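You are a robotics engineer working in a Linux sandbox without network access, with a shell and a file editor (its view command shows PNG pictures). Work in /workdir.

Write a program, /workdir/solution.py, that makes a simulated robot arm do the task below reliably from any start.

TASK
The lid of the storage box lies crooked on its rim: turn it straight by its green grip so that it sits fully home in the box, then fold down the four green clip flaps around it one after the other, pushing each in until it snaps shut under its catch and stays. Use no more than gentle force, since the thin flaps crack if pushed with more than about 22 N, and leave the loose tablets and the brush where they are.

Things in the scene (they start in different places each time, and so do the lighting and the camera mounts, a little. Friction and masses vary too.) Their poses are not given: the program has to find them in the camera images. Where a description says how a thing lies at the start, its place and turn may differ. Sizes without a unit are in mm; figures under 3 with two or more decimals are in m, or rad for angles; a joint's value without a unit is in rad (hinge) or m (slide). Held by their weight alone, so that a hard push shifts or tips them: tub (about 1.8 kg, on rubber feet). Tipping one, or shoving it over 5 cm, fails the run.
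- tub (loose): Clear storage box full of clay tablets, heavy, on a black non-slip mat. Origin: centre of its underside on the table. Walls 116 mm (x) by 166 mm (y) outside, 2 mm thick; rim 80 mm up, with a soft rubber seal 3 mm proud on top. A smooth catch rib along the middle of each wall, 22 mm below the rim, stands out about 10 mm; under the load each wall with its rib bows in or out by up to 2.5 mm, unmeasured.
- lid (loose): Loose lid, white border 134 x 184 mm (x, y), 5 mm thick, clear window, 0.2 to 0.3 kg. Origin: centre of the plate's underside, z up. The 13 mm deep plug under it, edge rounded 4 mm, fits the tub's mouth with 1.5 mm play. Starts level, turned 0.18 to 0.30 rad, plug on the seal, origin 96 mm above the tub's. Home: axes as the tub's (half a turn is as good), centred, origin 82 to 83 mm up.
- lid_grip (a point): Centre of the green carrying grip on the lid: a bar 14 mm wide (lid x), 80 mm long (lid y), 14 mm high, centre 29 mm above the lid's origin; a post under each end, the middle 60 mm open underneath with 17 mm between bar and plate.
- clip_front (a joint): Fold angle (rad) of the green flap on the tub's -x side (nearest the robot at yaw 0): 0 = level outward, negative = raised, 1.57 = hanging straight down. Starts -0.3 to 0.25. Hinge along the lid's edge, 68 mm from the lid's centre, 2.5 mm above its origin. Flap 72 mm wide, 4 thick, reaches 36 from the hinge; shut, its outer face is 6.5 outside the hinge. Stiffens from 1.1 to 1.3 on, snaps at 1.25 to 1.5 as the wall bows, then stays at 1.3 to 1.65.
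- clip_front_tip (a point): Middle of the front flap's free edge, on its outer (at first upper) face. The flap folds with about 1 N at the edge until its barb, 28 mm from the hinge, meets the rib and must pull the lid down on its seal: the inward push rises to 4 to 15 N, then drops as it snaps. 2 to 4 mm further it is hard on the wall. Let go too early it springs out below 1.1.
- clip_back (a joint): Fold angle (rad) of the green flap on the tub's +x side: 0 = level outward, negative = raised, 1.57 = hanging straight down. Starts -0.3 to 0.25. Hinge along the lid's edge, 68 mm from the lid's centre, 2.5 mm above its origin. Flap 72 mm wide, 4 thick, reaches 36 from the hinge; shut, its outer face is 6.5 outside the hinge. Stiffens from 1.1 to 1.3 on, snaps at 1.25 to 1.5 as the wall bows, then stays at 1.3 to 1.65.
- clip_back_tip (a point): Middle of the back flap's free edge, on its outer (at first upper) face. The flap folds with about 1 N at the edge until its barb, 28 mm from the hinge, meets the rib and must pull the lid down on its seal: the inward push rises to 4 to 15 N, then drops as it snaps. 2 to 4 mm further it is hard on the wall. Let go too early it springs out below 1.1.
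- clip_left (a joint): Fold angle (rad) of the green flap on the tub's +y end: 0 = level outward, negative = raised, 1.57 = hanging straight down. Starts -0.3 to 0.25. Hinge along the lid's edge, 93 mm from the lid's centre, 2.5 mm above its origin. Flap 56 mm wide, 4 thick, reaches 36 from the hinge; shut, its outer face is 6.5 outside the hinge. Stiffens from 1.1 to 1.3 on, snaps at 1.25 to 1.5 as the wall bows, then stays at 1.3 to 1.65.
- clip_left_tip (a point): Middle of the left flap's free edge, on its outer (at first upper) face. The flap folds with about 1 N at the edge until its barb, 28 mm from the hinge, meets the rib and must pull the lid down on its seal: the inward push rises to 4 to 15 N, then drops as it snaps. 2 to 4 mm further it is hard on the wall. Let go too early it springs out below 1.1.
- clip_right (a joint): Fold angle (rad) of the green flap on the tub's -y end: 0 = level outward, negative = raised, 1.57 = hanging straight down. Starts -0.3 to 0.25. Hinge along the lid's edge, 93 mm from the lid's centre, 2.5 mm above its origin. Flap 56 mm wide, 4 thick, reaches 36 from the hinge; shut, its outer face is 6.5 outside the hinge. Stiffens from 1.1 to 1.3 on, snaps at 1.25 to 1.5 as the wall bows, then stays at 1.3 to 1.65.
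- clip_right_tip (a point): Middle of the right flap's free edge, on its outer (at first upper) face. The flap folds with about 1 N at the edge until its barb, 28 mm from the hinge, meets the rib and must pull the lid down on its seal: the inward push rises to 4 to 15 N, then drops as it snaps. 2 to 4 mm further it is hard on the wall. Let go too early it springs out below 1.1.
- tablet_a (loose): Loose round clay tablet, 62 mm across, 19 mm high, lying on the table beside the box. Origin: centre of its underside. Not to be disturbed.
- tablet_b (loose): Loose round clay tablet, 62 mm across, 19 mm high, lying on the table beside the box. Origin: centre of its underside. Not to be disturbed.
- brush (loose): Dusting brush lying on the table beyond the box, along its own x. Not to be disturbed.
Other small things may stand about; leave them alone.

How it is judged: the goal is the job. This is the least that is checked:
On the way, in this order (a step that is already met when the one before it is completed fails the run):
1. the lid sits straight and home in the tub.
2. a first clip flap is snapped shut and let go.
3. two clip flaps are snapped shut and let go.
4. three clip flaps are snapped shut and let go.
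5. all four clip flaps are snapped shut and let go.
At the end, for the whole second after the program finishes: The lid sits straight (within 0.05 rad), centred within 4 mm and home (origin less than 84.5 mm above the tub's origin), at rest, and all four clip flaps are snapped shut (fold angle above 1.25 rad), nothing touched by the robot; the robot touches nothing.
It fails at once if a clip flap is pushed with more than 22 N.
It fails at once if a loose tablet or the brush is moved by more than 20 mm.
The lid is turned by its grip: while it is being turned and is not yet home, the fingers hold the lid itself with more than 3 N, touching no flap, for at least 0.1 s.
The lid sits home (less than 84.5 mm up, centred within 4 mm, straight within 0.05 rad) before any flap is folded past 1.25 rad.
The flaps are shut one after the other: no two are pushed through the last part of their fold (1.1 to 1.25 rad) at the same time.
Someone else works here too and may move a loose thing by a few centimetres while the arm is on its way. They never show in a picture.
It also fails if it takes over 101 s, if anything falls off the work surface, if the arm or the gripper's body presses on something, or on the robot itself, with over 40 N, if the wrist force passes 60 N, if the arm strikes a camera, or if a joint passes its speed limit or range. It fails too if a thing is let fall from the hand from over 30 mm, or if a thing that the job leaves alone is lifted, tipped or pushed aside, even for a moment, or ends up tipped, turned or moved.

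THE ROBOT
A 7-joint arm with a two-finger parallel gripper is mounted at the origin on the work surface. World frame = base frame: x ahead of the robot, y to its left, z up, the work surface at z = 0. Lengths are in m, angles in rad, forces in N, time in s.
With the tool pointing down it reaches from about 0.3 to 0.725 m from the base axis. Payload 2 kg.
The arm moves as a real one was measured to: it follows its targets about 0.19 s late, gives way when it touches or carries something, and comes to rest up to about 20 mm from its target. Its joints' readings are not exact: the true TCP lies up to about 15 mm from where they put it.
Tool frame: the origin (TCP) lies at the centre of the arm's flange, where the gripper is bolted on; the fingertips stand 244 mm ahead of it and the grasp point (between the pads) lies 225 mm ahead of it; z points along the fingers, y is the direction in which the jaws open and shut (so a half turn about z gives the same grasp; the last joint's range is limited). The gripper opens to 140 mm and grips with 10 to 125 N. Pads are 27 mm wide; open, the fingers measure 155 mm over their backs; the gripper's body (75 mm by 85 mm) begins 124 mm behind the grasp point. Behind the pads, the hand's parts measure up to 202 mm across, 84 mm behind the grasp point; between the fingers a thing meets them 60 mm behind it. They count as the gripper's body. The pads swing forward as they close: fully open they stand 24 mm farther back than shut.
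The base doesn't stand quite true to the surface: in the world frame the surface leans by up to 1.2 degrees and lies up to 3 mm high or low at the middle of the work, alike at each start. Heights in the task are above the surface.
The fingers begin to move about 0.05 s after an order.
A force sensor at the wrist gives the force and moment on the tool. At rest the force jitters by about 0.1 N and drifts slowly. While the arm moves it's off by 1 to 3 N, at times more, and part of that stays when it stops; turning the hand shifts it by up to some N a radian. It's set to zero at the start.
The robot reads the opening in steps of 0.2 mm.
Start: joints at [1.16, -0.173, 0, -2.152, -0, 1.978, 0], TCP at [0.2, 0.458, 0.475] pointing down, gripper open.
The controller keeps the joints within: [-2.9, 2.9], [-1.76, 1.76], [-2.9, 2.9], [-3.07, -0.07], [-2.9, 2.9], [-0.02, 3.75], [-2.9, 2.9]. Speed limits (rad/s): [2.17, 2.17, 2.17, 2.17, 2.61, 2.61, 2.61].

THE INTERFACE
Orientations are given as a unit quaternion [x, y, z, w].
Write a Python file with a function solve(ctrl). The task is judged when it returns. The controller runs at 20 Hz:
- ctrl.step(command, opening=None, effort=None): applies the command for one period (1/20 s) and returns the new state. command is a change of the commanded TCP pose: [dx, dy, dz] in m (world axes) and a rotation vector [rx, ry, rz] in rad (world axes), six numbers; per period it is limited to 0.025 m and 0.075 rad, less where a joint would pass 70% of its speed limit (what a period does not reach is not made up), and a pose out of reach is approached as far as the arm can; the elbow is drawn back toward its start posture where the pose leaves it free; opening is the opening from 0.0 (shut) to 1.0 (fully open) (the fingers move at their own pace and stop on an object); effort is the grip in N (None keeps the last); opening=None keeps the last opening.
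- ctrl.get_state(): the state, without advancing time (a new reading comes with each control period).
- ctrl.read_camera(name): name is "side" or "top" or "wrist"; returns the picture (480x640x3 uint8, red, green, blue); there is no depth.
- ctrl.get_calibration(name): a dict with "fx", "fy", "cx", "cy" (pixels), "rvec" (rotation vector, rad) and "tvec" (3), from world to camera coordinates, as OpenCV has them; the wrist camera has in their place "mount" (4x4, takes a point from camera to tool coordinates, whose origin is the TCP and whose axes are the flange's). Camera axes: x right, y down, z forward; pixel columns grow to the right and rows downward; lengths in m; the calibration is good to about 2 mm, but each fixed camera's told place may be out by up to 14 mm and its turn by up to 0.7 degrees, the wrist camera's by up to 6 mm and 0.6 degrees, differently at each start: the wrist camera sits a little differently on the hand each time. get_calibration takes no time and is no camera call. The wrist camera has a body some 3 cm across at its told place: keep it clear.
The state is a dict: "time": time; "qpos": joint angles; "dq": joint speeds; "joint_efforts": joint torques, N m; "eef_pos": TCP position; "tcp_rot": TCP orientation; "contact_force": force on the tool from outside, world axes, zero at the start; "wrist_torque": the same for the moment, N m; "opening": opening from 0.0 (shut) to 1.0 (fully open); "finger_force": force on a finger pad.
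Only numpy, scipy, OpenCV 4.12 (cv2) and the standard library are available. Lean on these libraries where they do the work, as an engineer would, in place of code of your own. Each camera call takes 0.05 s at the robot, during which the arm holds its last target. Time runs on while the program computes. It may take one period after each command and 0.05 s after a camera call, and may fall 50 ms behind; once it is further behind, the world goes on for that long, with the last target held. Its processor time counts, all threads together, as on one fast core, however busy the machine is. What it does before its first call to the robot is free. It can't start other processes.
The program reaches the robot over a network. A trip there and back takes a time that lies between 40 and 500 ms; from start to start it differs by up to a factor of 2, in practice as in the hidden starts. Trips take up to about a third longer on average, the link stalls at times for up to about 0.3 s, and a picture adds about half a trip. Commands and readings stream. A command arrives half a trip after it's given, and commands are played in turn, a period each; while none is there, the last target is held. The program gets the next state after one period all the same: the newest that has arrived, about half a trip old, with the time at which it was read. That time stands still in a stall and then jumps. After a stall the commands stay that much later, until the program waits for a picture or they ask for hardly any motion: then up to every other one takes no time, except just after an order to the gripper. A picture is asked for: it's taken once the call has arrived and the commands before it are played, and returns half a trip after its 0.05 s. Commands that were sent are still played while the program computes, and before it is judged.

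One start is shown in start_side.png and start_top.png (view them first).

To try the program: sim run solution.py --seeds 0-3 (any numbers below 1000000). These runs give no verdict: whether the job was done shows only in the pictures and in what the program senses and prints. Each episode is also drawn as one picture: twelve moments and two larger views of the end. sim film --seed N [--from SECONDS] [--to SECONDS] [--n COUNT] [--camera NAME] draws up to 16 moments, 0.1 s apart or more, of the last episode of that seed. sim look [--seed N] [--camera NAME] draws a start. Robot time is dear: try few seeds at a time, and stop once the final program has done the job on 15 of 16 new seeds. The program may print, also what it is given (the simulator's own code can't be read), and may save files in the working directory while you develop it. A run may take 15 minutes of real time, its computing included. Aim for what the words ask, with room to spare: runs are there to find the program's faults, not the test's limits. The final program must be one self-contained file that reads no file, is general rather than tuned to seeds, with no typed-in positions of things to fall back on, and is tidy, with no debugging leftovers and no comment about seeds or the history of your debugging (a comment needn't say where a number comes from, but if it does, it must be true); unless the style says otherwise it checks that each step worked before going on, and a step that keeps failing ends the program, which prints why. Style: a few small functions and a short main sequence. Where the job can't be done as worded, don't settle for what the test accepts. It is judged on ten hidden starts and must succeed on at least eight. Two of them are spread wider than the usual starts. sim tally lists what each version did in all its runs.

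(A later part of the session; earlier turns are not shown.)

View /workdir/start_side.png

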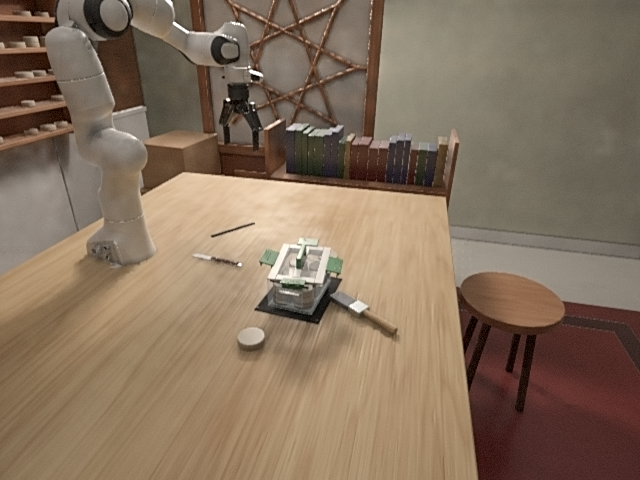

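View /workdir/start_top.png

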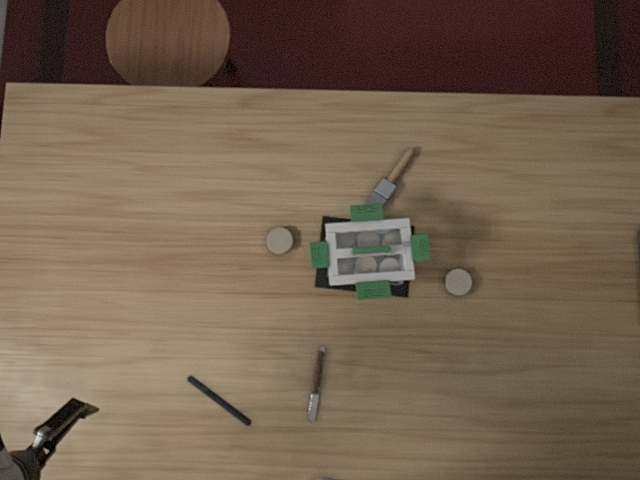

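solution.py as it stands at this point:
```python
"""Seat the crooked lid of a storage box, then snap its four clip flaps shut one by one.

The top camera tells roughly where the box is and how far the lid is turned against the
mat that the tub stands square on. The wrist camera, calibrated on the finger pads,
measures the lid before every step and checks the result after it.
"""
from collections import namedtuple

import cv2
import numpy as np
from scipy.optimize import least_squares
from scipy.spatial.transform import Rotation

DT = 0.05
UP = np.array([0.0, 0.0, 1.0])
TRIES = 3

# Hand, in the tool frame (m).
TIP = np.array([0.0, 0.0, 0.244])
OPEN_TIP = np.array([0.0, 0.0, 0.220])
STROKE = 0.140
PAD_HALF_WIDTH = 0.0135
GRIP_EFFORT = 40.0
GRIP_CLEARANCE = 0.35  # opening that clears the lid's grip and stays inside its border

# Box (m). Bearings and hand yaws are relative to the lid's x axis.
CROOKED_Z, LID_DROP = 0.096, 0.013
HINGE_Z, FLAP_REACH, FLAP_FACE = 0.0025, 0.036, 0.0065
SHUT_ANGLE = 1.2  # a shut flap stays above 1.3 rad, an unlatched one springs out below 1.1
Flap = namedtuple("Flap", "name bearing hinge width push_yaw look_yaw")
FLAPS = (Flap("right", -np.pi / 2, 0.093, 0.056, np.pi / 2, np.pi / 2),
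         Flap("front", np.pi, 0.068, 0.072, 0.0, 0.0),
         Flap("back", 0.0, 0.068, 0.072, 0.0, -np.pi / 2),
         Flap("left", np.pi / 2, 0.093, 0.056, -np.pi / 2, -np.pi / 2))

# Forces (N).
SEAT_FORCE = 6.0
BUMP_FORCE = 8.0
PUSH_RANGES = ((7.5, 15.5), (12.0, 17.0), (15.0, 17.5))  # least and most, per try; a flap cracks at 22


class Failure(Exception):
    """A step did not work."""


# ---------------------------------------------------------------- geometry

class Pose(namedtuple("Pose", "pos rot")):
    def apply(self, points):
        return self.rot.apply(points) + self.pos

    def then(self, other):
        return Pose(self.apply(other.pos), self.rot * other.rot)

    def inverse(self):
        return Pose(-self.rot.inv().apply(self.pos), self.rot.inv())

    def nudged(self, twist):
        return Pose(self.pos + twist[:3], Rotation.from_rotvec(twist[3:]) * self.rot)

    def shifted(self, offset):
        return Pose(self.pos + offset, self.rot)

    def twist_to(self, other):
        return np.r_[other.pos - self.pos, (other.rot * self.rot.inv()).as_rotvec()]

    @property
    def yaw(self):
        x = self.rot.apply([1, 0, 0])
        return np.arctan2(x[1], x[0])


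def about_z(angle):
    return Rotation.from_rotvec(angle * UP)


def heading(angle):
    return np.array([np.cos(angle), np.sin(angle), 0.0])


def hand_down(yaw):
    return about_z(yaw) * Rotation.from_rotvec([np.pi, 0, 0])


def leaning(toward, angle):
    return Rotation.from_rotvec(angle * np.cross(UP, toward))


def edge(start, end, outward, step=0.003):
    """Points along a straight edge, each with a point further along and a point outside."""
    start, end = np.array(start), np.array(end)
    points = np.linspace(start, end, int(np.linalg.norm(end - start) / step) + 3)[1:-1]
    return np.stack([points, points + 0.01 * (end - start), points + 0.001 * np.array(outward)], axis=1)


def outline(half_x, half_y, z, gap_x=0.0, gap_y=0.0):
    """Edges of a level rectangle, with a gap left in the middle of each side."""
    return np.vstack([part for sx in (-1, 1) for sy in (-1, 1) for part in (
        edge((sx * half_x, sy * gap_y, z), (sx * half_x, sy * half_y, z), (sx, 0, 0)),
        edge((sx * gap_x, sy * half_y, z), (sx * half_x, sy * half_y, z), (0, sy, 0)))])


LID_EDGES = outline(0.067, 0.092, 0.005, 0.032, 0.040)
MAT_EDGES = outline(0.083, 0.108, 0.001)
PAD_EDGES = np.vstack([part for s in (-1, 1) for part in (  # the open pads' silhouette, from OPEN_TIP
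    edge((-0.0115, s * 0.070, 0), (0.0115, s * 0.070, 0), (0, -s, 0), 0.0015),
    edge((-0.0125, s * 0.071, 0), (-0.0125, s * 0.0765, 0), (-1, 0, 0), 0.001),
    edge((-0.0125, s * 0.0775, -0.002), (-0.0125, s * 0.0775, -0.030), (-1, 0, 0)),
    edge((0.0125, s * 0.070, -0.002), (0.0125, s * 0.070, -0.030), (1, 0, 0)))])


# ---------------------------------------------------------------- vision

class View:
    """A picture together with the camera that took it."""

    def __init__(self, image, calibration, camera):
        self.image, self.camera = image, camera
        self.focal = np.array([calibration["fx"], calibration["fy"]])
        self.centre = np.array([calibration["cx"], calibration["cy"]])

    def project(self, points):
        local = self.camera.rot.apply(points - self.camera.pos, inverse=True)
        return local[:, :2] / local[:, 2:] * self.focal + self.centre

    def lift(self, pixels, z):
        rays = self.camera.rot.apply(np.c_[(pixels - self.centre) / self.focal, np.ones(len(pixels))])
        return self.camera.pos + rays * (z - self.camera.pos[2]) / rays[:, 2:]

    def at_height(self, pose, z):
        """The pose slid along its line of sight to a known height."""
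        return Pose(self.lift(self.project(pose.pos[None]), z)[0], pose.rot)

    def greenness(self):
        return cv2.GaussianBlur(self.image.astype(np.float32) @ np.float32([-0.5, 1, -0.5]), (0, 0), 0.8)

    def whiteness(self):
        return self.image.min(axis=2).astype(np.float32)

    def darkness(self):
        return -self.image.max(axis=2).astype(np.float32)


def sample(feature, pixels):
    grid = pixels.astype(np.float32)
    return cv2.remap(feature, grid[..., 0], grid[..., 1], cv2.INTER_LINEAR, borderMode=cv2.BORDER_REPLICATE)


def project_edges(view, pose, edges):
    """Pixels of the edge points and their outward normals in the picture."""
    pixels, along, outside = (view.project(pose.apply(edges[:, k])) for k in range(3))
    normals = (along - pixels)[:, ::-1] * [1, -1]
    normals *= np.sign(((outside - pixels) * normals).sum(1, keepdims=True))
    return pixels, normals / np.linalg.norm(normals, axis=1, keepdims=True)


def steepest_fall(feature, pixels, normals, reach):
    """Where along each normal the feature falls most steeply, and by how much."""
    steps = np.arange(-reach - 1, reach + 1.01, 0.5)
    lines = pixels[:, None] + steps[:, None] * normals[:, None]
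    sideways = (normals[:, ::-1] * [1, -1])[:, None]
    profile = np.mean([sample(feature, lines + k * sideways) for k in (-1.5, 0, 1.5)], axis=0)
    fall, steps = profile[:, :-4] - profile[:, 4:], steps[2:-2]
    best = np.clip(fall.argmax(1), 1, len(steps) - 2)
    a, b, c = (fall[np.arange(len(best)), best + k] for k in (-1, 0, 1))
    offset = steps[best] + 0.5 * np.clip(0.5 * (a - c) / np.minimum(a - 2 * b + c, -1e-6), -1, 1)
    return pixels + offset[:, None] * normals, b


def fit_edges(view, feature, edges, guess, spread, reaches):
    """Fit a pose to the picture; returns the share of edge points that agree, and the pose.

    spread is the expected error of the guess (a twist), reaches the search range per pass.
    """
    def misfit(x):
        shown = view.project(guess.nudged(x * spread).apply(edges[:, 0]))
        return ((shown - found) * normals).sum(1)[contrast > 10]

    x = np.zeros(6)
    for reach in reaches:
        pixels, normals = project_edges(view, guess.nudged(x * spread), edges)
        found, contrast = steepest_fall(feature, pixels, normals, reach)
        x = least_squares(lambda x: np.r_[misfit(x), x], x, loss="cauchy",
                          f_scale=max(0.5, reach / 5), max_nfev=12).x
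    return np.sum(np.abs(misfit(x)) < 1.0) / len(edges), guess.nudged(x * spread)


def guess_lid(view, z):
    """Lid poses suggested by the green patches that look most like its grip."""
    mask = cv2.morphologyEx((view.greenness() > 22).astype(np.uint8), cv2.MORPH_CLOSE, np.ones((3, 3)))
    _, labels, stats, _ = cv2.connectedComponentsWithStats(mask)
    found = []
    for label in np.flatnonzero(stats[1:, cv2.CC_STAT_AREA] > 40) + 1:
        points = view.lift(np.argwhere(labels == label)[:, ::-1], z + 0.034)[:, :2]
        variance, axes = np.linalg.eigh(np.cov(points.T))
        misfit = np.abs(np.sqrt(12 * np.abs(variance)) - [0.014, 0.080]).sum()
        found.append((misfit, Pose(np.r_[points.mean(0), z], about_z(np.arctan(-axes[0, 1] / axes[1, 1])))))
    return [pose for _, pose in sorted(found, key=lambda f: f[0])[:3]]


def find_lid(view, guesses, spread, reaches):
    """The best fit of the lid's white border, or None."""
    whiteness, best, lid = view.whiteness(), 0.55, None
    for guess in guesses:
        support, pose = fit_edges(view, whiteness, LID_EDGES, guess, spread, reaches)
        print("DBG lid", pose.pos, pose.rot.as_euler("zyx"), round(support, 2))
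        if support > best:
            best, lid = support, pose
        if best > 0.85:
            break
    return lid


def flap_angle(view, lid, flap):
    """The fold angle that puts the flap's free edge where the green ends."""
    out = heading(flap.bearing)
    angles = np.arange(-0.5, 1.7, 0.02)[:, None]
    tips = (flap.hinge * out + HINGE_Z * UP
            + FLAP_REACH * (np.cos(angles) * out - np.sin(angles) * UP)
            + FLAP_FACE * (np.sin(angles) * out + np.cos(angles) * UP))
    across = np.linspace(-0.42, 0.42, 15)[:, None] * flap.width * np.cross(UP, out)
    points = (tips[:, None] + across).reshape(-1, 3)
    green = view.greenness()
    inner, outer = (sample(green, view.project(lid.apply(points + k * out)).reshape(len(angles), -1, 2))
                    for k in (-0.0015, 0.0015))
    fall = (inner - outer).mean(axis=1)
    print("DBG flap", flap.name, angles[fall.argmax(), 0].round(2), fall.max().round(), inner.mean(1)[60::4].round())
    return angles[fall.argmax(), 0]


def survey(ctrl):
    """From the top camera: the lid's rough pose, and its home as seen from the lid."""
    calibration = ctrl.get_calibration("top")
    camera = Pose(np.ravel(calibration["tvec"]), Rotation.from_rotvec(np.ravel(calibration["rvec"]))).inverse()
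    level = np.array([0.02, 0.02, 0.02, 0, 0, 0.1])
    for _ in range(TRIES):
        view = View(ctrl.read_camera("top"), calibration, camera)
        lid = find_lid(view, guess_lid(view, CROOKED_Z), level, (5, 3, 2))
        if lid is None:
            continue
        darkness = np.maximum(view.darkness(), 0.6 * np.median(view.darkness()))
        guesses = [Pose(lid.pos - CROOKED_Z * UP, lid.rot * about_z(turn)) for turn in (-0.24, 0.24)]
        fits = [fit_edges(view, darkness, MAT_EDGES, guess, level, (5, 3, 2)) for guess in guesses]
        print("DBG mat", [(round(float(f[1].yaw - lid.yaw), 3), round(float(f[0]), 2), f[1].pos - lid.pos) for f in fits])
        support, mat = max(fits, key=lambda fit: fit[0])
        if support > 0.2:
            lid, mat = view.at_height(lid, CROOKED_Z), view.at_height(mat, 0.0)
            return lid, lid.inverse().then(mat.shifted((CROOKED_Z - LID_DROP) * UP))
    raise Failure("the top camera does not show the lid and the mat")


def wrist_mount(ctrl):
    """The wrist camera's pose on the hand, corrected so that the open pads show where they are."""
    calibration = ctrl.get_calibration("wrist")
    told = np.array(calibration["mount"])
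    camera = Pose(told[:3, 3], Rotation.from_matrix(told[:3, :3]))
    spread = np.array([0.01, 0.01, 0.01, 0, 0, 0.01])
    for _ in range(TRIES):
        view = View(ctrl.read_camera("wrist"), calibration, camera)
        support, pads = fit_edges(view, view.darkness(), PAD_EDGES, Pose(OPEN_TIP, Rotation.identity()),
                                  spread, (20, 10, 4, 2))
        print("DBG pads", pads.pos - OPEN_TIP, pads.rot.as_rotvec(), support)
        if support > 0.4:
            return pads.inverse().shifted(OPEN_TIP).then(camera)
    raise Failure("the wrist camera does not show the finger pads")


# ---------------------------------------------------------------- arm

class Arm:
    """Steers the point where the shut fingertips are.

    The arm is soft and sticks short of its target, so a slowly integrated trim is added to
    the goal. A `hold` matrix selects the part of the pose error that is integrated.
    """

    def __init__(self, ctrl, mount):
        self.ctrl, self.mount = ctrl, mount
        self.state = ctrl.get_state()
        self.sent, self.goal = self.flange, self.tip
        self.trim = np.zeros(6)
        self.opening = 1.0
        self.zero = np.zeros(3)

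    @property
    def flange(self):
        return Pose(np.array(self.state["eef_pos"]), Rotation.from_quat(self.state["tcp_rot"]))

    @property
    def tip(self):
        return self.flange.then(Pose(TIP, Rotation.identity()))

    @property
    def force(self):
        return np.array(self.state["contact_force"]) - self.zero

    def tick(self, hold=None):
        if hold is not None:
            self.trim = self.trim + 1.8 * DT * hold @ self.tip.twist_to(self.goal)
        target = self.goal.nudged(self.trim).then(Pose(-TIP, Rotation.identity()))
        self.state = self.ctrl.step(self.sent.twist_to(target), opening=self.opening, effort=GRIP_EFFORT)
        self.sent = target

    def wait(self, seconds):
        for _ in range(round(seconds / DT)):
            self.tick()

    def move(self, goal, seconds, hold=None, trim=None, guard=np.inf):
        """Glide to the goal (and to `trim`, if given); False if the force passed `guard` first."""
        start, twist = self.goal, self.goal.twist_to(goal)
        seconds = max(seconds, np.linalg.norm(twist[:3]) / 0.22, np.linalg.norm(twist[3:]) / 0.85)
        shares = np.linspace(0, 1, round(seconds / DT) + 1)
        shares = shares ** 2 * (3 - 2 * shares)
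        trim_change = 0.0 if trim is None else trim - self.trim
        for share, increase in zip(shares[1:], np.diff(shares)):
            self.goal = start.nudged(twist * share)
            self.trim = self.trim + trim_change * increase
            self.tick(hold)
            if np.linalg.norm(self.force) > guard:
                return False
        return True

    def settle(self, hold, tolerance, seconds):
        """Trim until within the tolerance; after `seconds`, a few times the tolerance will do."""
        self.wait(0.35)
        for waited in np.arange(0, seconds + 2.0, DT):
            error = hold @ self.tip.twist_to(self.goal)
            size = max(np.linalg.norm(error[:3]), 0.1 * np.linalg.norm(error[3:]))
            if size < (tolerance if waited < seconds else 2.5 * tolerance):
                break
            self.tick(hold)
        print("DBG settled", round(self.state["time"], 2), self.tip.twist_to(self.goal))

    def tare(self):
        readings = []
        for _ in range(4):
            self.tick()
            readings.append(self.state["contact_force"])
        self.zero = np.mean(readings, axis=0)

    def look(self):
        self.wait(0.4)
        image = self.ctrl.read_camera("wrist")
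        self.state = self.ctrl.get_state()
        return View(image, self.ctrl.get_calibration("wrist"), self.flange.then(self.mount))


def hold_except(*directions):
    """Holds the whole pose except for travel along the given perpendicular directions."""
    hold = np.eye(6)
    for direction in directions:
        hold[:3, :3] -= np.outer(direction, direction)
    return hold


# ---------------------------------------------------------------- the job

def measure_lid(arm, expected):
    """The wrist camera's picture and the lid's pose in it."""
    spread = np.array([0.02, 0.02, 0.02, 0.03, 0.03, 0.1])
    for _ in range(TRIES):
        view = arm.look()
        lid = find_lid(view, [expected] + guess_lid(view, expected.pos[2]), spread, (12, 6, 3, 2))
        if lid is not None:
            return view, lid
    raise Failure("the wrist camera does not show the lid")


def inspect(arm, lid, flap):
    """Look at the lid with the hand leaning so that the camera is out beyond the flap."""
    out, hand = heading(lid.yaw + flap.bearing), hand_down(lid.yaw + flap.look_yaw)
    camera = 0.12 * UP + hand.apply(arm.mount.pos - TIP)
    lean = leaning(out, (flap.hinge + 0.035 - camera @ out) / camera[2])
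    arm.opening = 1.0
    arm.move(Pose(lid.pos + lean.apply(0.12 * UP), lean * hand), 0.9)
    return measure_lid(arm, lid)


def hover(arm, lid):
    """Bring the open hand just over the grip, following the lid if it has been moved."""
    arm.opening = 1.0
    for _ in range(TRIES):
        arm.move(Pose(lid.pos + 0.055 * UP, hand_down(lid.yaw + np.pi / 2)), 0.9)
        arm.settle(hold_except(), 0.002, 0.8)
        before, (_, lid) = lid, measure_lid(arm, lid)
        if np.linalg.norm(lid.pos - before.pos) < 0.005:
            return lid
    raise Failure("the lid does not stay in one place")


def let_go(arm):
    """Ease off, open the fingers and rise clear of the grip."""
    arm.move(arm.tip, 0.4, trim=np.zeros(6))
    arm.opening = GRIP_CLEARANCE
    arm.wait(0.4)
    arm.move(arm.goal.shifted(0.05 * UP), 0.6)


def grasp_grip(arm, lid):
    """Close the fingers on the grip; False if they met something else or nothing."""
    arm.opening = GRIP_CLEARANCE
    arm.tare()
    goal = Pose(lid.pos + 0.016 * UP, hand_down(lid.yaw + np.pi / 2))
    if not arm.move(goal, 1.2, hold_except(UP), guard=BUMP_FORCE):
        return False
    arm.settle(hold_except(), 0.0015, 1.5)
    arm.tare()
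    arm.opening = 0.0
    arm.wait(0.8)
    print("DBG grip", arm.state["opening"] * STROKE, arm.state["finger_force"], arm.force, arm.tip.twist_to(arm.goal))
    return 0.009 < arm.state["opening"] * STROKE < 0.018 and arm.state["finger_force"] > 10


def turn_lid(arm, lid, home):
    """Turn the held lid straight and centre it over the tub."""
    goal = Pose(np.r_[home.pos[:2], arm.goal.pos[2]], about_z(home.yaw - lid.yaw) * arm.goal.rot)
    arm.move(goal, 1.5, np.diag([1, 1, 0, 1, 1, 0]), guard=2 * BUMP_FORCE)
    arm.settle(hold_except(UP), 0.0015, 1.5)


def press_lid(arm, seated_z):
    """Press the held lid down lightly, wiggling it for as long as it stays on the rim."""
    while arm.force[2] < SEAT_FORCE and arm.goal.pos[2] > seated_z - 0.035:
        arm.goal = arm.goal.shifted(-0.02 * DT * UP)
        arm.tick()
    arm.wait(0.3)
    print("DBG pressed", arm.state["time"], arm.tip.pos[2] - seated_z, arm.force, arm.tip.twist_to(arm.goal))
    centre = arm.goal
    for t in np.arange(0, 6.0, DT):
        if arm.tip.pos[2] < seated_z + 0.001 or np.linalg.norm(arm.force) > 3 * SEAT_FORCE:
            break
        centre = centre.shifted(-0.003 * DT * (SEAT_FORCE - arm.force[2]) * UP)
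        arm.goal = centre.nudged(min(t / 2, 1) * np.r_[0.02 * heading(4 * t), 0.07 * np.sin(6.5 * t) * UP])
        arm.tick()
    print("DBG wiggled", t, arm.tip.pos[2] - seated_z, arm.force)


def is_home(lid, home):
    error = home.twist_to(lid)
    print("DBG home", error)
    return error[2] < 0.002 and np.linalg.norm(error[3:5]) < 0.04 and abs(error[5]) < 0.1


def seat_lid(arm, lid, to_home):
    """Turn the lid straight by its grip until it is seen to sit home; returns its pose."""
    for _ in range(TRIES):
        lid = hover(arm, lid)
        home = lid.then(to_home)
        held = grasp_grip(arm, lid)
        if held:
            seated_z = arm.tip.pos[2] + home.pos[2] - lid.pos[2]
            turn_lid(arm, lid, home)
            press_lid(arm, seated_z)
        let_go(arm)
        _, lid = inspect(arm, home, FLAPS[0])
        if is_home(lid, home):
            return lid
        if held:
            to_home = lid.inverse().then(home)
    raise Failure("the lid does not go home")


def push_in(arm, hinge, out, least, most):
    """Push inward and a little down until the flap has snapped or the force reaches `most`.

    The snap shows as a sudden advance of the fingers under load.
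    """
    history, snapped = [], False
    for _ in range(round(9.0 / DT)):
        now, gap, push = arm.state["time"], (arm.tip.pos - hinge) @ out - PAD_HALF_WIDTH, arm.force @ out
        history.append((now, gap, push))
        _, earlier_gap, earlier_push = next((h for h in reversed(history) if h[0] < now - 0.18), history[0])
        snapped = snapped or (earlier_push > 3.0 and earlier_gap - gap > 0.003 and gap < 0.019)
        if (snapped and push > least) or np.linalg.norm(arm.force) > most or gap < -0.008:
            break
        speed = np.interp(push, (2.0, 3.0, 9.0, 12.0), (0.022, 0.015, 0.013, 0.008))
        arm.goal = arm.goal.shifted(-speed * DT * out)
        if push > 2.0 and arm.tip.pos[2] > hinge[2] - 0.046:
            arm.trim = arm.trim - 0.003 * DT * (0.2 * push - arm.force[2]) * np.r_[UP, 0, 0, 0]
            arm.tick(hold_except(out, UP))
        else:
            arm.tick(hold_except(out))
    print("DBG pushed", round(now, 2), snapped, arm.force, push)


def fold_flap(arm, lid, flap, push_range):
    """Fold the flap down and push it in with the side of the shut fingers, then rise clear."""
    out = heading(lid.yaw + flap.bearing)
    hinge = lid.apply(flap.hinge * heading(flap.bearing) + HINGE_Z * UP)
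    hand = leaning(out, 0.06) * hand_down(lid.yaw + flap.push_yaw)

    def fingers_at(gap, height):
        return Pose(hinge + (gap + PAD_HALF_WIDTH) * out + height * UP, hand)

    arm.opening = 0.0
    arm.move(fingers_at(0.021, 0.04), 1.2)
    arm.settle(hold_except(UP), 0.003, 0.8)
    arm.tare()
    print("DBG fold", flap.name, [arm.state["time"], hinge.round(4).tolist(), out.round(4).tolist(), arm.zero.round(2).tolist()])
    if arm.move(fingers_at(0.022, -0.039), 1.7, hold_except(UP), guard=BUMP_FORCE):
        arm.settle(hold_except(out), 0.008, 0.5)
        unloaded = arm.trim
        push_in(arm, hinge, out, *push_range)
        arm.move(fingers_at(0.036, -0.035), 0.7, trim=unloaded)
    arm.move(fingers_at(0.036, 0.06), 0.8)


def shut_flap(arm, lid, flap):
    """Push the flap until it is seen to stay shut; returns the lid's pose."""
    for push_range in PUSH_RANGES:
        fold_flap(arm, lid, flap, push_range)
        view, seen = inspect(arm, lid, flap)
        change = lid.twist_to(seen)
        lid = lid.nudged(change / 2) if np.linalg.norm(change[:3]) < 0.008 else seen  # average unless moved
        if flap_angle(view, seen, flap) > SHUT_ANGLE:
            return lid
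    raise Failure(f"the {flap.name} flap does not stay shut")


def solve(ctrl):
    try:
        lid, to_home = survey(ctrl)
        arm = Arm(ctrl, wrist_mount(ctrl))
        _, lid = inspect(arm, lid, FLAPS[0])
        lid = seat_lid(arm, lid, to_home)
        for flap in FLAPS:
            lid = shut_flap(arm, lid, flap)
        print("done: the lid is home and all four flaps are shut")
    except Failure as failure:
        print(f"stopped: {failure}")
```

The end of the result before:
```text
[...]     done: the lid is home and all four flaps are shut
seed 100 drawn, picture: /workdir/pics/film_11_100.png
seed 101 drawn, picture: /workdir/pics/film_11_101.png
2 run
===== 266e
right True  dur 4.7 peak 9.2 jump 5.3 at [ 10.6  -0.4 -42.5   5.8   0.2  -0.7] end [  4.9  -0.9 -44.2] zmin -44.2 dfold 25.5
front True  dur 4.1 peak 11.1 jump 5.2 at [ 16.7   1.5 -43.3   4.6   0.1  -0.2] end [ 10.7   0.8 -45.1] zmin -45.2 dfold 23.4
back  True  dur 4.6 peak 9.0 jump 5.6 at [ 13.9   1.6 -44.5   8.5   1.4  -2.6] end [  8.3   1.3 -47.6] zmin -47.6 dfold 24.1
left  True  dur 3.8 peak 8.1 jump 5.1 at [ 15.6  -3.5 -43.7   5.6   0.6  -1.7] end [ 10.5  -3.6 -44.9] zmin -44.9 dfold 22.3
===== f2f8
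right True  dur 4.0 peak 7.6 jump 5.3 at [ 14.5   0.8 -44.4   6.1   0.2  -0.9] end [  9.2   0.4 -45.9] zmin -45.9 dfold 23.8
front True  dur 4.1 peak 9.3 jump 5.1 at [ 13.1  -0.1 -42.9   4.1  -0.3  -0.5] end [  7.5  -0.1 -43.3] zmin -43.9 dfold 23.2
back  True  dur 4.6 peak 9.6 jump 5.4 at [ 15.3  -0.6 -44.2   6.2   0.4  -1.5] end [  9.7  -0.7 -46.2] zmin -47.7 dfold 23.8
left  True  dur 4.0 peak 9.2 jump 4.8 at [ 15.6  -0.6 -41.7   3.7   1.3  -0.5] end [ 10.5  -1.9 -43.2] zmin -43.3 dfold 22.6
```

```bash
cd /workdir; cp solution.py dbg_solution.py; python3 - <<'E'
s=''.join(l for l in open('solution.py') if '"DBG' not in l)
def rep(a,b):
    global s
    assert s.count(a)==1,a
    s=s.replace(a,b)
rep("MAT_EDGES = outline(0.083, 0.108, 0.001)","MAT_EDGES = outline(0.083, 0.108, 0.001)  # the mat's size as measured in the pictures")
rep("LID_EDGES = outline(0.067, 0.092, 0.005, 0.032, 0.040)","LID_EDGES = outline(0.067, 0.092, 0.005, 0.032, 0.040)  # the flaps hide the middle of each side")
rep('''    fall = (inner - outer).mean(axis=1)
    return angles[fall.argmax(), 0]''','''    return angles[(inner - outer).mean(axis=1).argmax(), 0]''')
rep('''        if is_home(lid, home):
''','''        if is_home(lid, home):
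            print(f"lid seen home, {1000 * (lid.pos[2] - home.pos[2]):+.1f} mm from the expected height")
''')
rep('''def is_home(lid, home):
''','''def is_home(lid, home):
    """The plug only lets the lid sit this low and level when it is straight and centred."""
''')
rep('''            arm.tick(hold_except(out))


def fold''','''            arm.tick(hold_except(out))
    print(f"pushed with {push:.1f} N, {'snap' if snapped else 'no snap'} felt")


def fold''')
rep('''        if flap_angle(view, seen, flap) > SHUT_ANGLE:
            return lid
''','''        shut = flap_angle(view, seen, flap) > SHUT_ANGLE
        print(f"{flap.name} flap seen {'shut' if shut else 'open'}")
        if shut:
            return lid
''')
rep('''def leaning(toward, angle):
''','''def leaning(toward, angle):
    """The rotation that tips the vertical toward a level direction."""
''')
rep('''    def lift(self, pixels, z):
''','''    def lift(self, pixels, z):
        """The points at height z that show at these pixels."""
''')
open('solution.py','w').write(s)
E
cat solution.py; sim run solution.py --seeds 2000-2005
```

```text
"""Seat the crooked lid of a storage box, then snap its four clip flaps shut one by one.

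The top camera tells roughly where the box is and how far the lid is turned against the
mat that the tub stands square on. The wrist camera, calibrated on the finger pads,
measures the lid before every step and checks the result after it.
"""
from collections import namedtuple

import cv2
import numpy as np
from scipy.optimize import least_squares
from scipy.spatial.transform import Rotation

DT = 0.05
UP = np.array([0.0, 0.0, 1.0])
TRIES = 3

# Hand, in the tool frame (m).
TIP = np.array([0.0, 0.0, 0.244])
OPEN_TIP = np.array([0.0, 0.0, 0.220])
STROKE = 0.140
PAD_HALF_WIDTH = 0.0135
GRIP_EFFORT = 40.0
GRIP_CLEARANCE = 0.35  # opening that clears the lid's grip and stays inside its border

# Box (m). Bearings and hand yaws are relative to the lid's x axis.
CROOKED_Z, LID_DROP = 0.096, 0.013
HINGE_Z, FLAP_REACH, FLAP_FACE = 0.0025, 0.036, 0.0065
SHUT_ANGLE = 1.2  # a shut flap stays above 1.3 rad, an unlatched one springs out below 1.1
Flap = namedtuple("Flap", "name bearing hinge width push_yaw look_yaw")
FLAPS = (Flap("right", -np.pi / 2, 0.093, 0.056, np.pi / 2, np.pi / 2),
         Flap("front", np.pi, 0.068, 0.072, 0.0, 0.0),
         Flap("back", 0.0, 0.068, 0.072, 0.0, -np.pi / 2),
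         Flap("left", np.pi / 2, 0.093, 0.056, -np.pi / 2, -np.pi / 2))

# Forces (N).
SEAT_FORCE = 6.0
BUMP_FORCE = 8.0
PUSH_RANGES = ((7.5, 15.5), (12.0, 17.0), (15.0, 17.5))  # least and most, per try; a flap cracks at 22


class Failure(Exception):
    """A step did not work."""


# ---------------------------------------------------------------- geometry

class Pose(namedtuple("Pose", "pos rot")):
    def apply(self, points):
        return self.rot.apply(points) + self.pos

    def then(self, other):
        return Pose(self.apply(other.pos), self.rot * other.rot)

    def inverse(self):
        return Pose(-self.rot.inv().apply(self.pos), self.rot.inv())

    def nudged(self, twist):
        return Pose(self.pos + twist[:3], Rotation.from_rotvec(twist[3:]) * self.rot)

    def shifted(self, offset):
        return Pose(self.pos + offset, self.rot)

    def twist_to(self, other):
        return np.r_[other.pos - self.pos, (other.rot * self.rot.inv()).as_rotvec()]

    @property
    def yaw(self):
        x = self.rot.apply([1, 0, 0])
        return np.arctan2(x[1], x[0])


def about_z(angle):
    return Rotation.from_rotvec(angle * UP)


def heading(angle):
    return np.array([np.cos(angle), np.sin(angle), 0.0])


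def hand_down(yaw):
    return about_z(yaw) * Rotation.from_rotvec([np.pi, 0, 0])


def leaning(toward, angle):
    """The rotation that tips the vertical toward a level direction."""
    return Rotation.from_rotvec(angle * np.cross(UP, toward))


def edge(start, end, outward, step=0.003):
    """Points along a straight edge, each with a point further along and a point outside."""
    start, end = np.array(start), np.array(end)
    points = np.linspace(start, end, int(np.linalg.norm(end - start) / step) + 3)[1:-1]
    return np.stack([points, points + 0.01 * (end - start), points + 0.001 * np.array(outward)], axis=1)


def outline(half_x, half_y, z, gap_x=0.0, gap_y=0.0):
    """Edges of a level rectangle, with a gap left in the middle of each side."""
    return np.vstack([part for sx in (-1, 1) for sy in (-1, 1) for part in (
        edge((sx * half_x, sy * gap_y, z), (sx * half_x, sy * half_y, z), (sx, 0, 0)),
        edge((sx * gap_x, sy * half_y, z), (sx * half_x, sy * half_y, z), (0, sy, 0)))])


LID_EDGES = outline(0.067, 0.092, 0.005, 0.032, 0.040)  # the flaps hide the middle of each side
MAT_EDGES = outline(0.083, 0.108, 0.001)  # the mat's size as measured in the pictures
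PAD_EDGES = np.vstack([part for s in (-1, 1) for part in (  # the open pads' silhouette, from OPEN_TIP
    edge((-0.0115, s * 0.070, 0), (0.0115, s * 0.070, 0), (0, -s, 0), 0.0015),
    edge((-0.0125, s * 0.071, 0), (-0.0125, s * 0.0765, 0), (-1, 0, 0), 0.001),
    edge((-0.0125, s * 0.0775, -0.002), (-0.0125, s * 0.0775, -0.030), (-1, 0, 0)),
    edge((0.0125, s * 0.070, -0.002), (0.0125, s * 0.070, -0.030), (1, 0, 0)))])


# ---------------------------------------------------------------- vision

class View:
    """A picture together with the camera that took it."""

    def __init__(self, image, calibration, camera):
        self.image, self.camera = image, camera
        self.focal = np.array([calibration["fx"], calibration["fy"]])
        self.centre = np.array([calibration["cx"], calibration["cy"]])

    def project(self, points):
        local = self.camera.rot.apply(points - self.camera.pos, inverse=True)
        return local[:, :2] / local[:, 2:] * self.focal + self.centre

    def lift(self, pixels, z):
        """The points at height z that show at these pixels."""
        rays = self.camera.rot.apply(np.c_[(pixels - self.centre) / self.focal, np.ones(len(pixels))])
        return self.camera.pos + rays * (z - self.camera.pos[2]) / rays[:, 2:]

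    def at_height(self, pose, z):
        """The pose slid along its line of sight to a known height."""
        return Pose(self.lift(self.project(pose.pos[None]), z)[0], pose.rot)

    def greenness(self):
        return cv2.GaussianBlur(self.image.astype(np.float32) @ np.float32([-0.5, 1, -0.5]), (0, 0), 0.8)

    def whiteness(self):
        return self.image.min(axis=2).astype(np.float32)

    def darkness(self):
        return -self.image.max(axis=2).astype(np.float32)


def sample(feature, pixels):
    grid = pixels.astype(np.float32)
    return cv2.remap(feature, grid[..., 0], grid[..., 1], cv2.INTER_LINEAR, borderMode=cv2.BORDER_REPLICATE)


def project_edges(view, pose, edges):
    """Pixels of the edge points and their outward normals in the picture."""
    pixels, along, outside = (view.project(pose.apply(edges[:, k])) for k in range(3))
    normals = (along - pixels)[:, ::-1] * [1, -1]
    normals *= np.sign(((outside - pixels) * normals).sum(1, keepdims=True))
    return pixels, normals / np.linalg.norm(normals, axis=1, keepdims=True)


def steepest_fall(feature, pixels, normals, reach):
    """Where along each normal the feature falls most steeply, and by how much."""
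    steps = np.arange(-reach - 1, reach + 1.01, 0.5)
    lines = pixels[:, None] + steps[:, None] * normals[:, None]
    sideways = (normals[:, ::-1] * [1, -1])[:, None]
    profile = np.mean([sample(feature, lines + k * sideways) for k in (-1.5, 0, 1.5)], axis=0)
    fall, steps = profile[:, :-4] - profile[:, 4:], steps[2:-2]
    best = np.clip(fall.argmax(1), 1, len(steps) - 2)
    a, b, c = (fall[np.arange(len(best)), best + k] for k in (-1, 0, 1))
    offset = steps[best] + 0.5 * np.clip(0.5 * (a - c) / np.minimum(a - 2 * b + c, -1e-6), -1, 1)
    return pixels + offset[:, None] * normals, b


def fit_edges(view, feature, edges, guess, spread, reaches):
    """Fit a pose to the picture; returns the share of edge points that agree, and the pose.

    spread is the expected error of the guess (a twist), reaches the search range per pass.
    """
    def misfit(x):
        shown = view.project(guess.nudged(x * spread).apply(edges[:, 0]))
        return ((shown - found) * normals).sum(1)[contrast > 10]

    x = np.zeros(6)
    for reach in reaches:
        pixels, normals = project_edges(view, guess.nudged(x * spread), edges)
        found, contrast = steepest_fall(feature, pixels, normals, reach)
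        x = least_squares(lambda x: np.r_[misfit(x), x], x, loss="cauchy",
                          f_scale=max(0.5, reach / 5), max_nfev=12).x
    return np.sum(np.abs(misfit(x)) < 1.0) / len(edges), guess.nudged(x * spread)


def guess_lid(view, z):
    """Lid poses suggested by the green patches that look most like its grip."""
    mask = cv2.morphologyEx((view.greenness() > 22).astype(np.uint8), cv2.MORPH_CLOSE, np.ones((3, 3)))
    _, labels, stats, _ = cv2.connectedComponentsWithStats(mask)
    found = []
    for label in np.flatnonzero(stats[1:, cv2.CC_STAT_AREA] > 40) + 1:
        points = view.lift(np.argwhere(labels == label)[:, ::-1], z + 0.034)[:, :2]
        variance, axes = np.linalg.eigh(np.cov(points.T))
        misfit = np.abs(np.sqrt(12 * np.abs(variance)) - [0.014, 0.080]).sum()
        found.append((misfit, Pose(np.r_[points.mean(0), z], about_z(np.arctan(-axes[0, 1] / axes[1, 1])))))
    return [pose for _, pose in sorted(found, key=lambda f: f[0])[:3]]


def find_lid(view, guesses, spread, reaches):
    """The best fit of the lid's white border, or None."""
    whiteness, best, lid = view.whiteness(), 0.55, None
    for guess in guesses:
        support, pose = fit_edges(view, whiteness, LID_EDGES, guess, spread, reaches)
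        if support > best:
            best, lid = support, pose
        if best > 0.85:
            break
    return lid


def flap_angle(view, lid, flap):
    """The fold angle that puts the flap's free edge where the green ends."""
    out = heading(flap.bearing)
    angles = np.arange(-0.5, 1.7, 0.02)[:, None]
    tips = (flap.hinge * out + HINGE_Z * UP
            + FLAP_REACH * (np.cos(angles) * out - np.sin(angles) * UP)
            + FLAP_FACE * (np.sin(angles) * out + np.cos(angles) * UP))
    across = np.linspace(-0.42, 0.42, 15)[:, None] * flap.width * np.cross(UP, out)
    points = (tips[:, None] + across).reshape(-1, 3)
    green = view.greenness()
    inner, outer = (sample(green, view.project(lid.apply(points + k * out)).reshape(len(angles), -1, 2))
                    for k in (-0.0015, 0.0015))
    return angles[(inner - outer).mean(axis=1).argmax(), 0]


def survey(ctrl):
    """From the top camera: the lid's rough pose, and its home as seen from the lid."""
    calibration = ctrl.get_calibration("top")
    camera = Pose(np.ravel(calibration["tvec"]), Rotation.from_rotvec(np.ravel(calibration["rvec"]))).inverse()
    level = np.array([0.02, 0.02, 0.02, 0, 0, 0.1])
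    for _ in range(TRIES):
        view = View(ctrl.read_camera("top"), calibration, camera)
        lid = find_lid(view, guess_lid(view, CROOKED_Z), level, (5, 3, 2))
        if lid is None:
            continue
        darkness = np.maximum(view.darkness(), 0.6 * np.median(view.darkness()))
        guesses = [Pose(lid.pos - CROOKED_Z * UP, lid.rot * about_z(turn)) for turn in (-0.24, 0.24)]
        fits = [fit_edges(view, darkness, MAT_EDGES, guess, level, (5, 3, 2)) for guess in guesses]
        support, mat = max(fits, key=lambda fit: fit[0])
        if support > 0.2:
            lid, mat = view.at_height(lid, CROOKED_Z), view.at_height(mat, 0.0)
            return lid, lid.inverse().then(mat.shifted((CROOKED_Z - LID_DROP) * UP))
    raise Failure("the top camera does not show the lid and the mat")


def wrist_mount(ctrl):
    """The wrist camera's pose on the hand, corrected so that the open pads show where they are."""
    calibration = ctrl.get_calibration("wrist")
    told = np.array(calibration["mount"])
    camera = Pose(told[:3, 3], Rotation.from_matrix(told[:3, :3]))
    spread = np.array([0.01, 0.01, 0.01, 0, 0, 0.01])
    for _ in range(TRIES):
        view = View(ctrl.read_camera("wrist"), calibration, camera)
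        support, pads = fit_edges(view, view.darkness(), PAD_EDGES, Pose(OPEN_TIP, Rotation.identity()),
                                  spread, (20, 10, 4, 2))
        if support > 0.4:
            return pads.inverse().shifted(OPEN_TIP).then(camera)
    raise Failure("the wrist camera does not show the finger pads")


# ---------------------------------------------------------------- arm

class Arm:
    """Steers the point where the shut fingertips are.

    The arm is soft and sticks short of its target, so a slowly integrated trim is added to
    the goal. A `hold` matrix selects the part of the pose error that is integrated.
    """

    def __init__(self, ctrl, mount):
        self.ctrl, self.mount = ctrl, mount
        self.state = ctrl.get_state()
        self.sent, self.goal = self.flange, self.tip
        self.trim = np.zeros(6)
        self.opening = 1.0
        self.zero = np.zeros(3)

    @property
    def flange(self):
        return Pose(np.array(self.state["eef_pos"]), Rotation.from_quat(self.state["tcp_rot"]))

    @property
    def tip(self):
        return self.flange.then(Pose(TIP, Rotation.identity()))

    @property
    def force(self):
        return np.array(self.state["contact_force"]) - self.zero

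    def tick(self, hold=None):
        if hold is not None:
            self.trim = self.trim + 1.8 * DT * hold @ self.tip.twist_to(self.goal)
        target = self.goal.nudged(self.trim).then(Pose(-TIP, Rotation.identity()))
        self.state = self.ctrl.step(self.sent.twist_to(target), opening=self.opening, effort=GRIP_EFFORT)
        self.sent = target

    def wait(self, seconds):
        for _ in range(round(seconds / DT)):
            self.tick()

    def move(self, goal, seconds, hold=None, trim=None, guard=np.inf):
        """Glide to the goal (and to `trim`, if given); False if the force passed `guard` first."""
        start, twist = self.goal, self.goal.twist_to(goal)
        seconds = max(seconds, np.linalg.norm(twist[:3]) / 0.22, np.linalg.norm(twist[3:]) / 0.85)
        shares = np.linspace(0, 1, round(seconds / DT) + 1)
        shares = shares ** 2 * (3 - 2 * shares)
        trim_change = 0.0 if trim is None else trim - self.trim
        for share, increase in zip(shares[1:], np.diff(shares)):
            self.goal = start.nudged(twist * share)
            self.trim = self.trim + trim_change * increase
            self.tick(hold)
            if np.linalg.norm(self.force) > guard:
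                return False
        return True

    def settle(self, hold, tolerance, seconds):
        """Trim until within the tolerance; after `seconds`, a few times the tolerance will do."""
        self.wait(0.35)
        for waited in np.arange(0, seconds + 2.0, DT):
            error = hold @ self.tip.twist_to(self.goal)
            size = max(np.linalg.norm(error[:3]), 0.1 * np.linalg.norm(error[3:]))
            if size < (tolerance if waited < seconds else 2.5 * tolerance):
                break
            self.tick(hold)

    def tare(self):
        readings = []
        for _ in range(4):
            self.tick()
            readings.append(self.state["contact_force"])
        self.zero = np.mean(readings, axis=0)

    def look(self):
        self.wait(0.4)
        image = self.ctrl.read_camera("wrist")
        self.state = self.ctrl.get_state()
        return View(image, self.ctrl.get_calibration("wrist"), self.flange.then(self.mount))


def hold_except(*directions):
    """Holds the whole pose except for travel along the given perpendicular directions."""
    hold = np.eye(6)
    for direction in directions:
        hold[:3, :3] -= np.outer(direction, direction)
    return hold


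# ---------------------------------------------------------------- the job

def measure_lid(arm, expected):
    """The wrist camera's picture and the lid's pose in it."""
    spread = np.array([0.02, 0.02, 0.02, 0.03, 0.03, 0.1])
    for _ in range(TRIES):
        view = arm.look()
        lid = find_lid(view, [expected] + guess_lid(view, expected.pos[2]), spread, (12, 6, 3, 2))
        if lid is not None:
            return view, lid
    raise Failure("the wrist camera does not show the lid")


def inspect(arm, lid, flap):
    """Look at the lid with the hand leaning so that the camera is out beyond the flap."""
    out, hand = heading(lid.yaw + flap.bearing), hand_down(lid.yaw + flap.look_yaw)
    camera = 0.12 * UP + hand.apply(arm.mount.pos - TIP)
    lean = leaning(out, (flap.hinge + 0.035 - camera @ out) / camera[2])
    arm.opening = 1.0
    arm.move(Pose(lid.pos + lean.apply(0.12 * UP), lean * hand), 0.9)
    return measure_lid(arm, lid)


def hover(arm, lid):
    """Bring the open hand just over the grip, following the lid if it has been moved."""
    arm.opening = 1.0
    for _ in range(TRIES):
        arm.move(Pose(lid.pos + 0.055 * UP, hand_down(lid.yaw + np.pi / 2)), 0.9)
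        arm.settle(hold_except(), 0.002, 0.8)
        before, (_, lid) = lid, measure_lid(arm, lid)
        if np.linalg.norm(lid.pos - before.pos) < 0.005:
            return lid
    raise Failure("the lid does not stay in one place")


def let_go(arm):
    """Ease off, open the fingers and rise clear of the grip."""
    arm.move(arm.tip, 0.4, trim=np.zeros(6))
    arm.opening = GRIP_CLEARANCE
    arm.wait(0.4)
    arm.move(arm.goal.shifted(0.05 * UP), 0.6)


def grasp_grip(arm, lid):
    """Close the fingers on the grip; False if they met something else or nothing."""
    arm.opening = GRIP_CLEARANCE
    arm.tare()
    goal = Pose(lid.pos + 0.016 * UP, hand_down(lid.yaw + np.pi / 2))
    if not arm.move(goal, 1.2, hold_except(UP), guard=BUMP_FORCE):
        return False
    arm.settle(hold_except(), 0.0015, 1.5)
    arm.tare()
    arm.opening = 0.0
    arm.wait(0.8)
    return 0.009 < arm.state["opening"] * STROKE < 0.018 and arm.state["finger_force"] > 10


def turn_lid(arm, lid, home):
    """Turn the held lid straight and centre it over the tub."""
    goal = Pose(np.r_[home.pos[:2], arm.goal.pos[2]], about_z(home.yaw - lid.yaw) * arm.goal.rot)
    arm.move(goal, 1.5, np.diag([1, 1, 0, 1, 1, 0]), guard=2 * BUMP_FORCE)
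    arm.settle(hold_except(UP), 0.0015, 1.5)


def press_lid(arm, seated_z):
    """Press the held lid down lightly, wiggling it for as long as it stays on the rim."""
    while arm.force[2] < SEAT_FORCE and arm.goal.pos[2] > seated_z - 0.035:
        arm.goal = arm.goal.shifted(-0.02 * DT * UP)
        arm.tick()
    arm.wait(0.3)
    centre = arm.goal
    for t in np.arange(0, 6.0, DT):
        if arm.tip.pos[2] < seated_z + 0.001 or np.linalg.norm(arm.force) > 3 * SEAT_FORCE:
            break
        centre = centre.shifted(-0.003 * DT * (SEAT_FORCE - arm.force[2]) * UP)
        arm.goal = centre.nudged(min(t / 2, 1) * np.r_[0.02 * heading(4 * t), 0.07 * np.sin(6.5 * t) * UP])
        arm.tick()


def is_home(lid, home):
    """The plug only lets the lid sit this low and level when it is straight and centred."""
    error = home.twist_to(lid)
    return error[2] < 0.002 and np.linalg.norm(error[3:5]) < 0.04 and abs(error[5]) < 0.1


def seat_lid(arm, lid, to_home):
    """Turn the lid straight by its grip until it is seen to sit home; returns its pose."""
    for _ in range(TRIES):
        lid = hover(arm, lid)
        home = lid.then(to_home)
        held = grasp_grip(arm, lid)
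        if held:
            seated_z = arm.tip.pos[2] + home.pos[2] - lid.pos[2]
            turn_lid(arm, lid, home)
            press_lid(arm, seated_z)
        let_go(arm)
        _, lid = inspect(arm, home, FLAPS[0])
        if is_home(lid, home):
            print(f"lid seen home, {1000 * (lid.pos[2] - home.pos[2]):+.1f} mm from the expected height")
            return lid
        if held:
            to_home = lid.inverse().then(home)
    raise Failure("the lid does not go home")


def push_in(arm, hinge, out, least, most):
    """Push inward and a little down until the flap has snapped or the force reaches `most`.

    The snap shows as a sudden advance of the fingers under load.
    """
    history, snapped = [], False
    for _ in range(round(9.0 / DT)):
        now, gap, push = arm.state["time"], (arm.tip.pos - hinge) @ out - PAD_HALF_WIDTH, arm.force @ out
        history.append((now, gap, push))
        _, earlier_gap, earlier_push = next((h for h in reversed(history) if h[0] < now - 0.18), history[0])
        snapped = snapped or (earlier_push > 3.0 and earlier_gap - gap > 0.003 and gap < 0.019)
        if (snapped and push > least) or np.linalg.norm(arm.force) > most or gap < -0.008:
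            break
        speed = np.interp(push, (2.0, 3.0, 9.0, 12.0), (0.022, 0.015, 0.013, 0.008))
        arm.goal = arm.goal.shifted(-speed * DT * out)
        if push > 2.0 and arm.tip.pos[2] > hinge[2] - 0.046:
            arm.trim = arm.trim - 0.003 * DT * (0.2 * push - arm.force[2]) * np.r_[UP, 0, 0, 0]
            arm.tick(hold_except(out, UP))
        else:
            arm.tick(hold_except(out))
    print(f"pushed with {push:.1f} N, {'snap' if snapped else 'no snap'} felt")


def fold_flap(arm, lid, flap, push_range):
    """Fold the flap down and push it in with the side of the shut fingers, then rise clear."""
    out = heading(lid.yaw + flap.bearing)
    hinge = lid.apply(flap.hinge * heading(flap.bearing) + HINGE_Z * UP)
    hand = leaning(out, 0.06) * hand_down(lid.yaw + flap.push_yaw)

    def fingers_at(gap, height):
        return Pose(hinge + (gap + PAD_HALF_WIDTH) * out + height * UP, hand)

    arm.opening = 0.0
    arm.move(fingers_at(0.021, 0.04), 1.2)
    arm.settle(hold_except(UP), 0.003, 0.8)
    arm.tare()
    if arm.move(fingers_at(0.022, -0.039), 1.7, hold_except(UP), guard=BUMP_FORCE):
        arm.settle(hold_except(out), 0.008, 0.5)
        unloaded = arm.trim
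        push_in(arm, hinge, out, *push_range)
        arm.move(fingers_at(0.036, -0.035), 0.7, trim=unloaded)
    arm.move(fingers_at(0.036, 0.06), 0.8)


def shut_flap(arm, lid, flap):
    """Push the flap until it is seen to stay shut; returns the lid's pose."""
    for push_range in PUSH_RANGES:
        fold_flap(arm, lid, flap, push_range)
        view, seen = inspect(arm, lid, flap)
        change = lid.twist_to(seen)
        lid = lid.nudged(change / 2) if np.linalg.norm(change[:3]) < 0.008 else seen  # average unless moved
        shut = flap_angle(view, seen, flap) > SHUT_ANGLE
        print(f"{flap.name} flap seen {'shut' if shut else 'open'}")
        if shut:
            return lid
    raise Failure(f"the {flap.name} flap does not stay shut")


def solve(ctrl):
    try:
        lid, to_home = survey(ctrl)
        arm = Arm(ctrl, wrist_mount(ctrl))
        _, lid = inspect(arm, lid, FLAPS[0])
        lid = seat_lid(arm, lid, to_home)
        for flap in FLAPS:
            lid = shut_flap(arm, lid, flap)
        print("done: the lid is home and all four flaps are shut")
    except Failure as failure:
        print(f"stopped: {failure}")
seed 2000: ran (61.43 s)
  peaks (forces smoothed over 0.04 s; joint_speed as a share of its limit): {'wrist_N': 12.65, 'joint_speed': 0.53}
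  printed:
    lid seen home, -0.6 mm from the expected height
    pushed with 7.5 N, snap felt
    right flap seen shut
    pushed with 7.5 N, snap felt
    front flap seen shut
    pushed with 7.5 N, snap felt
    back flap seen shut
    pushed with 7.8 N, snap felt
    left flap seen shut
    done: the lid is home and all four flaps are shut
seed 2001: ran (63.33 s)
  peaks (forces smoothed over 0.04 s; joint_speed as a share of its limit): {'wrist_N': 17.15, 'joint_speed': 0.67}
  printed:
    lid seen home, -1.5 mm from the expected height
    pushed with 7.7 N, snap felt
    right flap seen shut
    pushed with 15.3 N, no snap felt
    front flap seen shut
    pushed with 7.5 N, snap felt
    back flap seen shut
    pushed with 8.0 N, snap felt
    left flap seen shut
    done: the lid is home and all four flaps are shut
seed 2002: ran (60.01 s)
  peaks (forces smoothed over 0.04 s; joint_speed as a share of its limit): {'wrist_N': 10.09, 'joint_speed': 0.58}
  printed:
    lid seen home, +0.3 mm from the expected height
    pushed with 7.5 N, snap felt
    right flap seen shut
    pushed with 8.2 N, snap felt
    front flap seen shut
    pushed with 7.8 N, snap felt
    back flap seen shut
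    pushed with 7.9 N, snap felt
    left flap seen shut
    done: the lid is home and all four flaps are shut
seed 2003: ran (58.84 s)
  peaks (forces smoothed over 0.04 s; joint_speed as a share of its limit): {'wrist_N': 10.26, 'joint_speed': 0.65}
  printed:
    lid seen home, -0.8 mm from the expected height
    pushed with 7.6 N, snap felt
    right flap seen shut
    pushed with 7.5 N, snap felt
    front flap seen shut
    pushed with 7.8 N, snap felt
    back flap seen shut
    pushed with 7.7 N, snap felt
    left flap seen shut
    done: the lid is home and all four flaps are shut
seed 2004: ran (59.58 s)
  peaks (forces smoothed over 0.04 s; joint_speed as a share of its limit): {'wrist_N': 10.99, 'joint_speed': 0.53}
  printed:
    lid seen home, -0.8 mm from the expected height
    pushed with 7.5 N, snap felt
    right flap seen shut
    pushed with 7.6 N, snap felt
    front flap seen shut
    pushed with 7.6 N, snap felt
    back flap seen shut
    pushed with 7.6 N, snap felt
    left flap seen shut
    done: the lid is home and all four flaps are shut
seed 2005: ran (62.45 s)
  peaks (forces smoothed over 0.04 s; joint_speed as a share of its limit): {'wrist_N': 10.19, 'joint_speed': 0.68}
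  printed:
    lid seen home, -1.2 mm from the expected height
    pushed with 7.7 N, snap felt
    right flap seen shut
    pushed with 8.0 N, snap felt
    front flap seen shut
    pushed with 8.3 N, snap felt
    back flap seen shut
    pushed with 8.4 N, snap felt
    left flap seen shut
    done: the lid is home and all four flaps are shut
seed 2000 drawn, picture: /workdir/pics/film_17_2000.png
seed 2001 drawn, picture: /workdir/pics/film_17_2001.png
seed 2002 drawn, picture: /workdir/pics/film_17_2002.png
seed 2003 drawn, picture: /workdir/pics/film_17_2003.png
seed 2004 drawn, picture: /workdir/pics/film_17_2004.png
seed 2005 drawn, picture: /workdir/pics/film_17_2005.png
6 run
```

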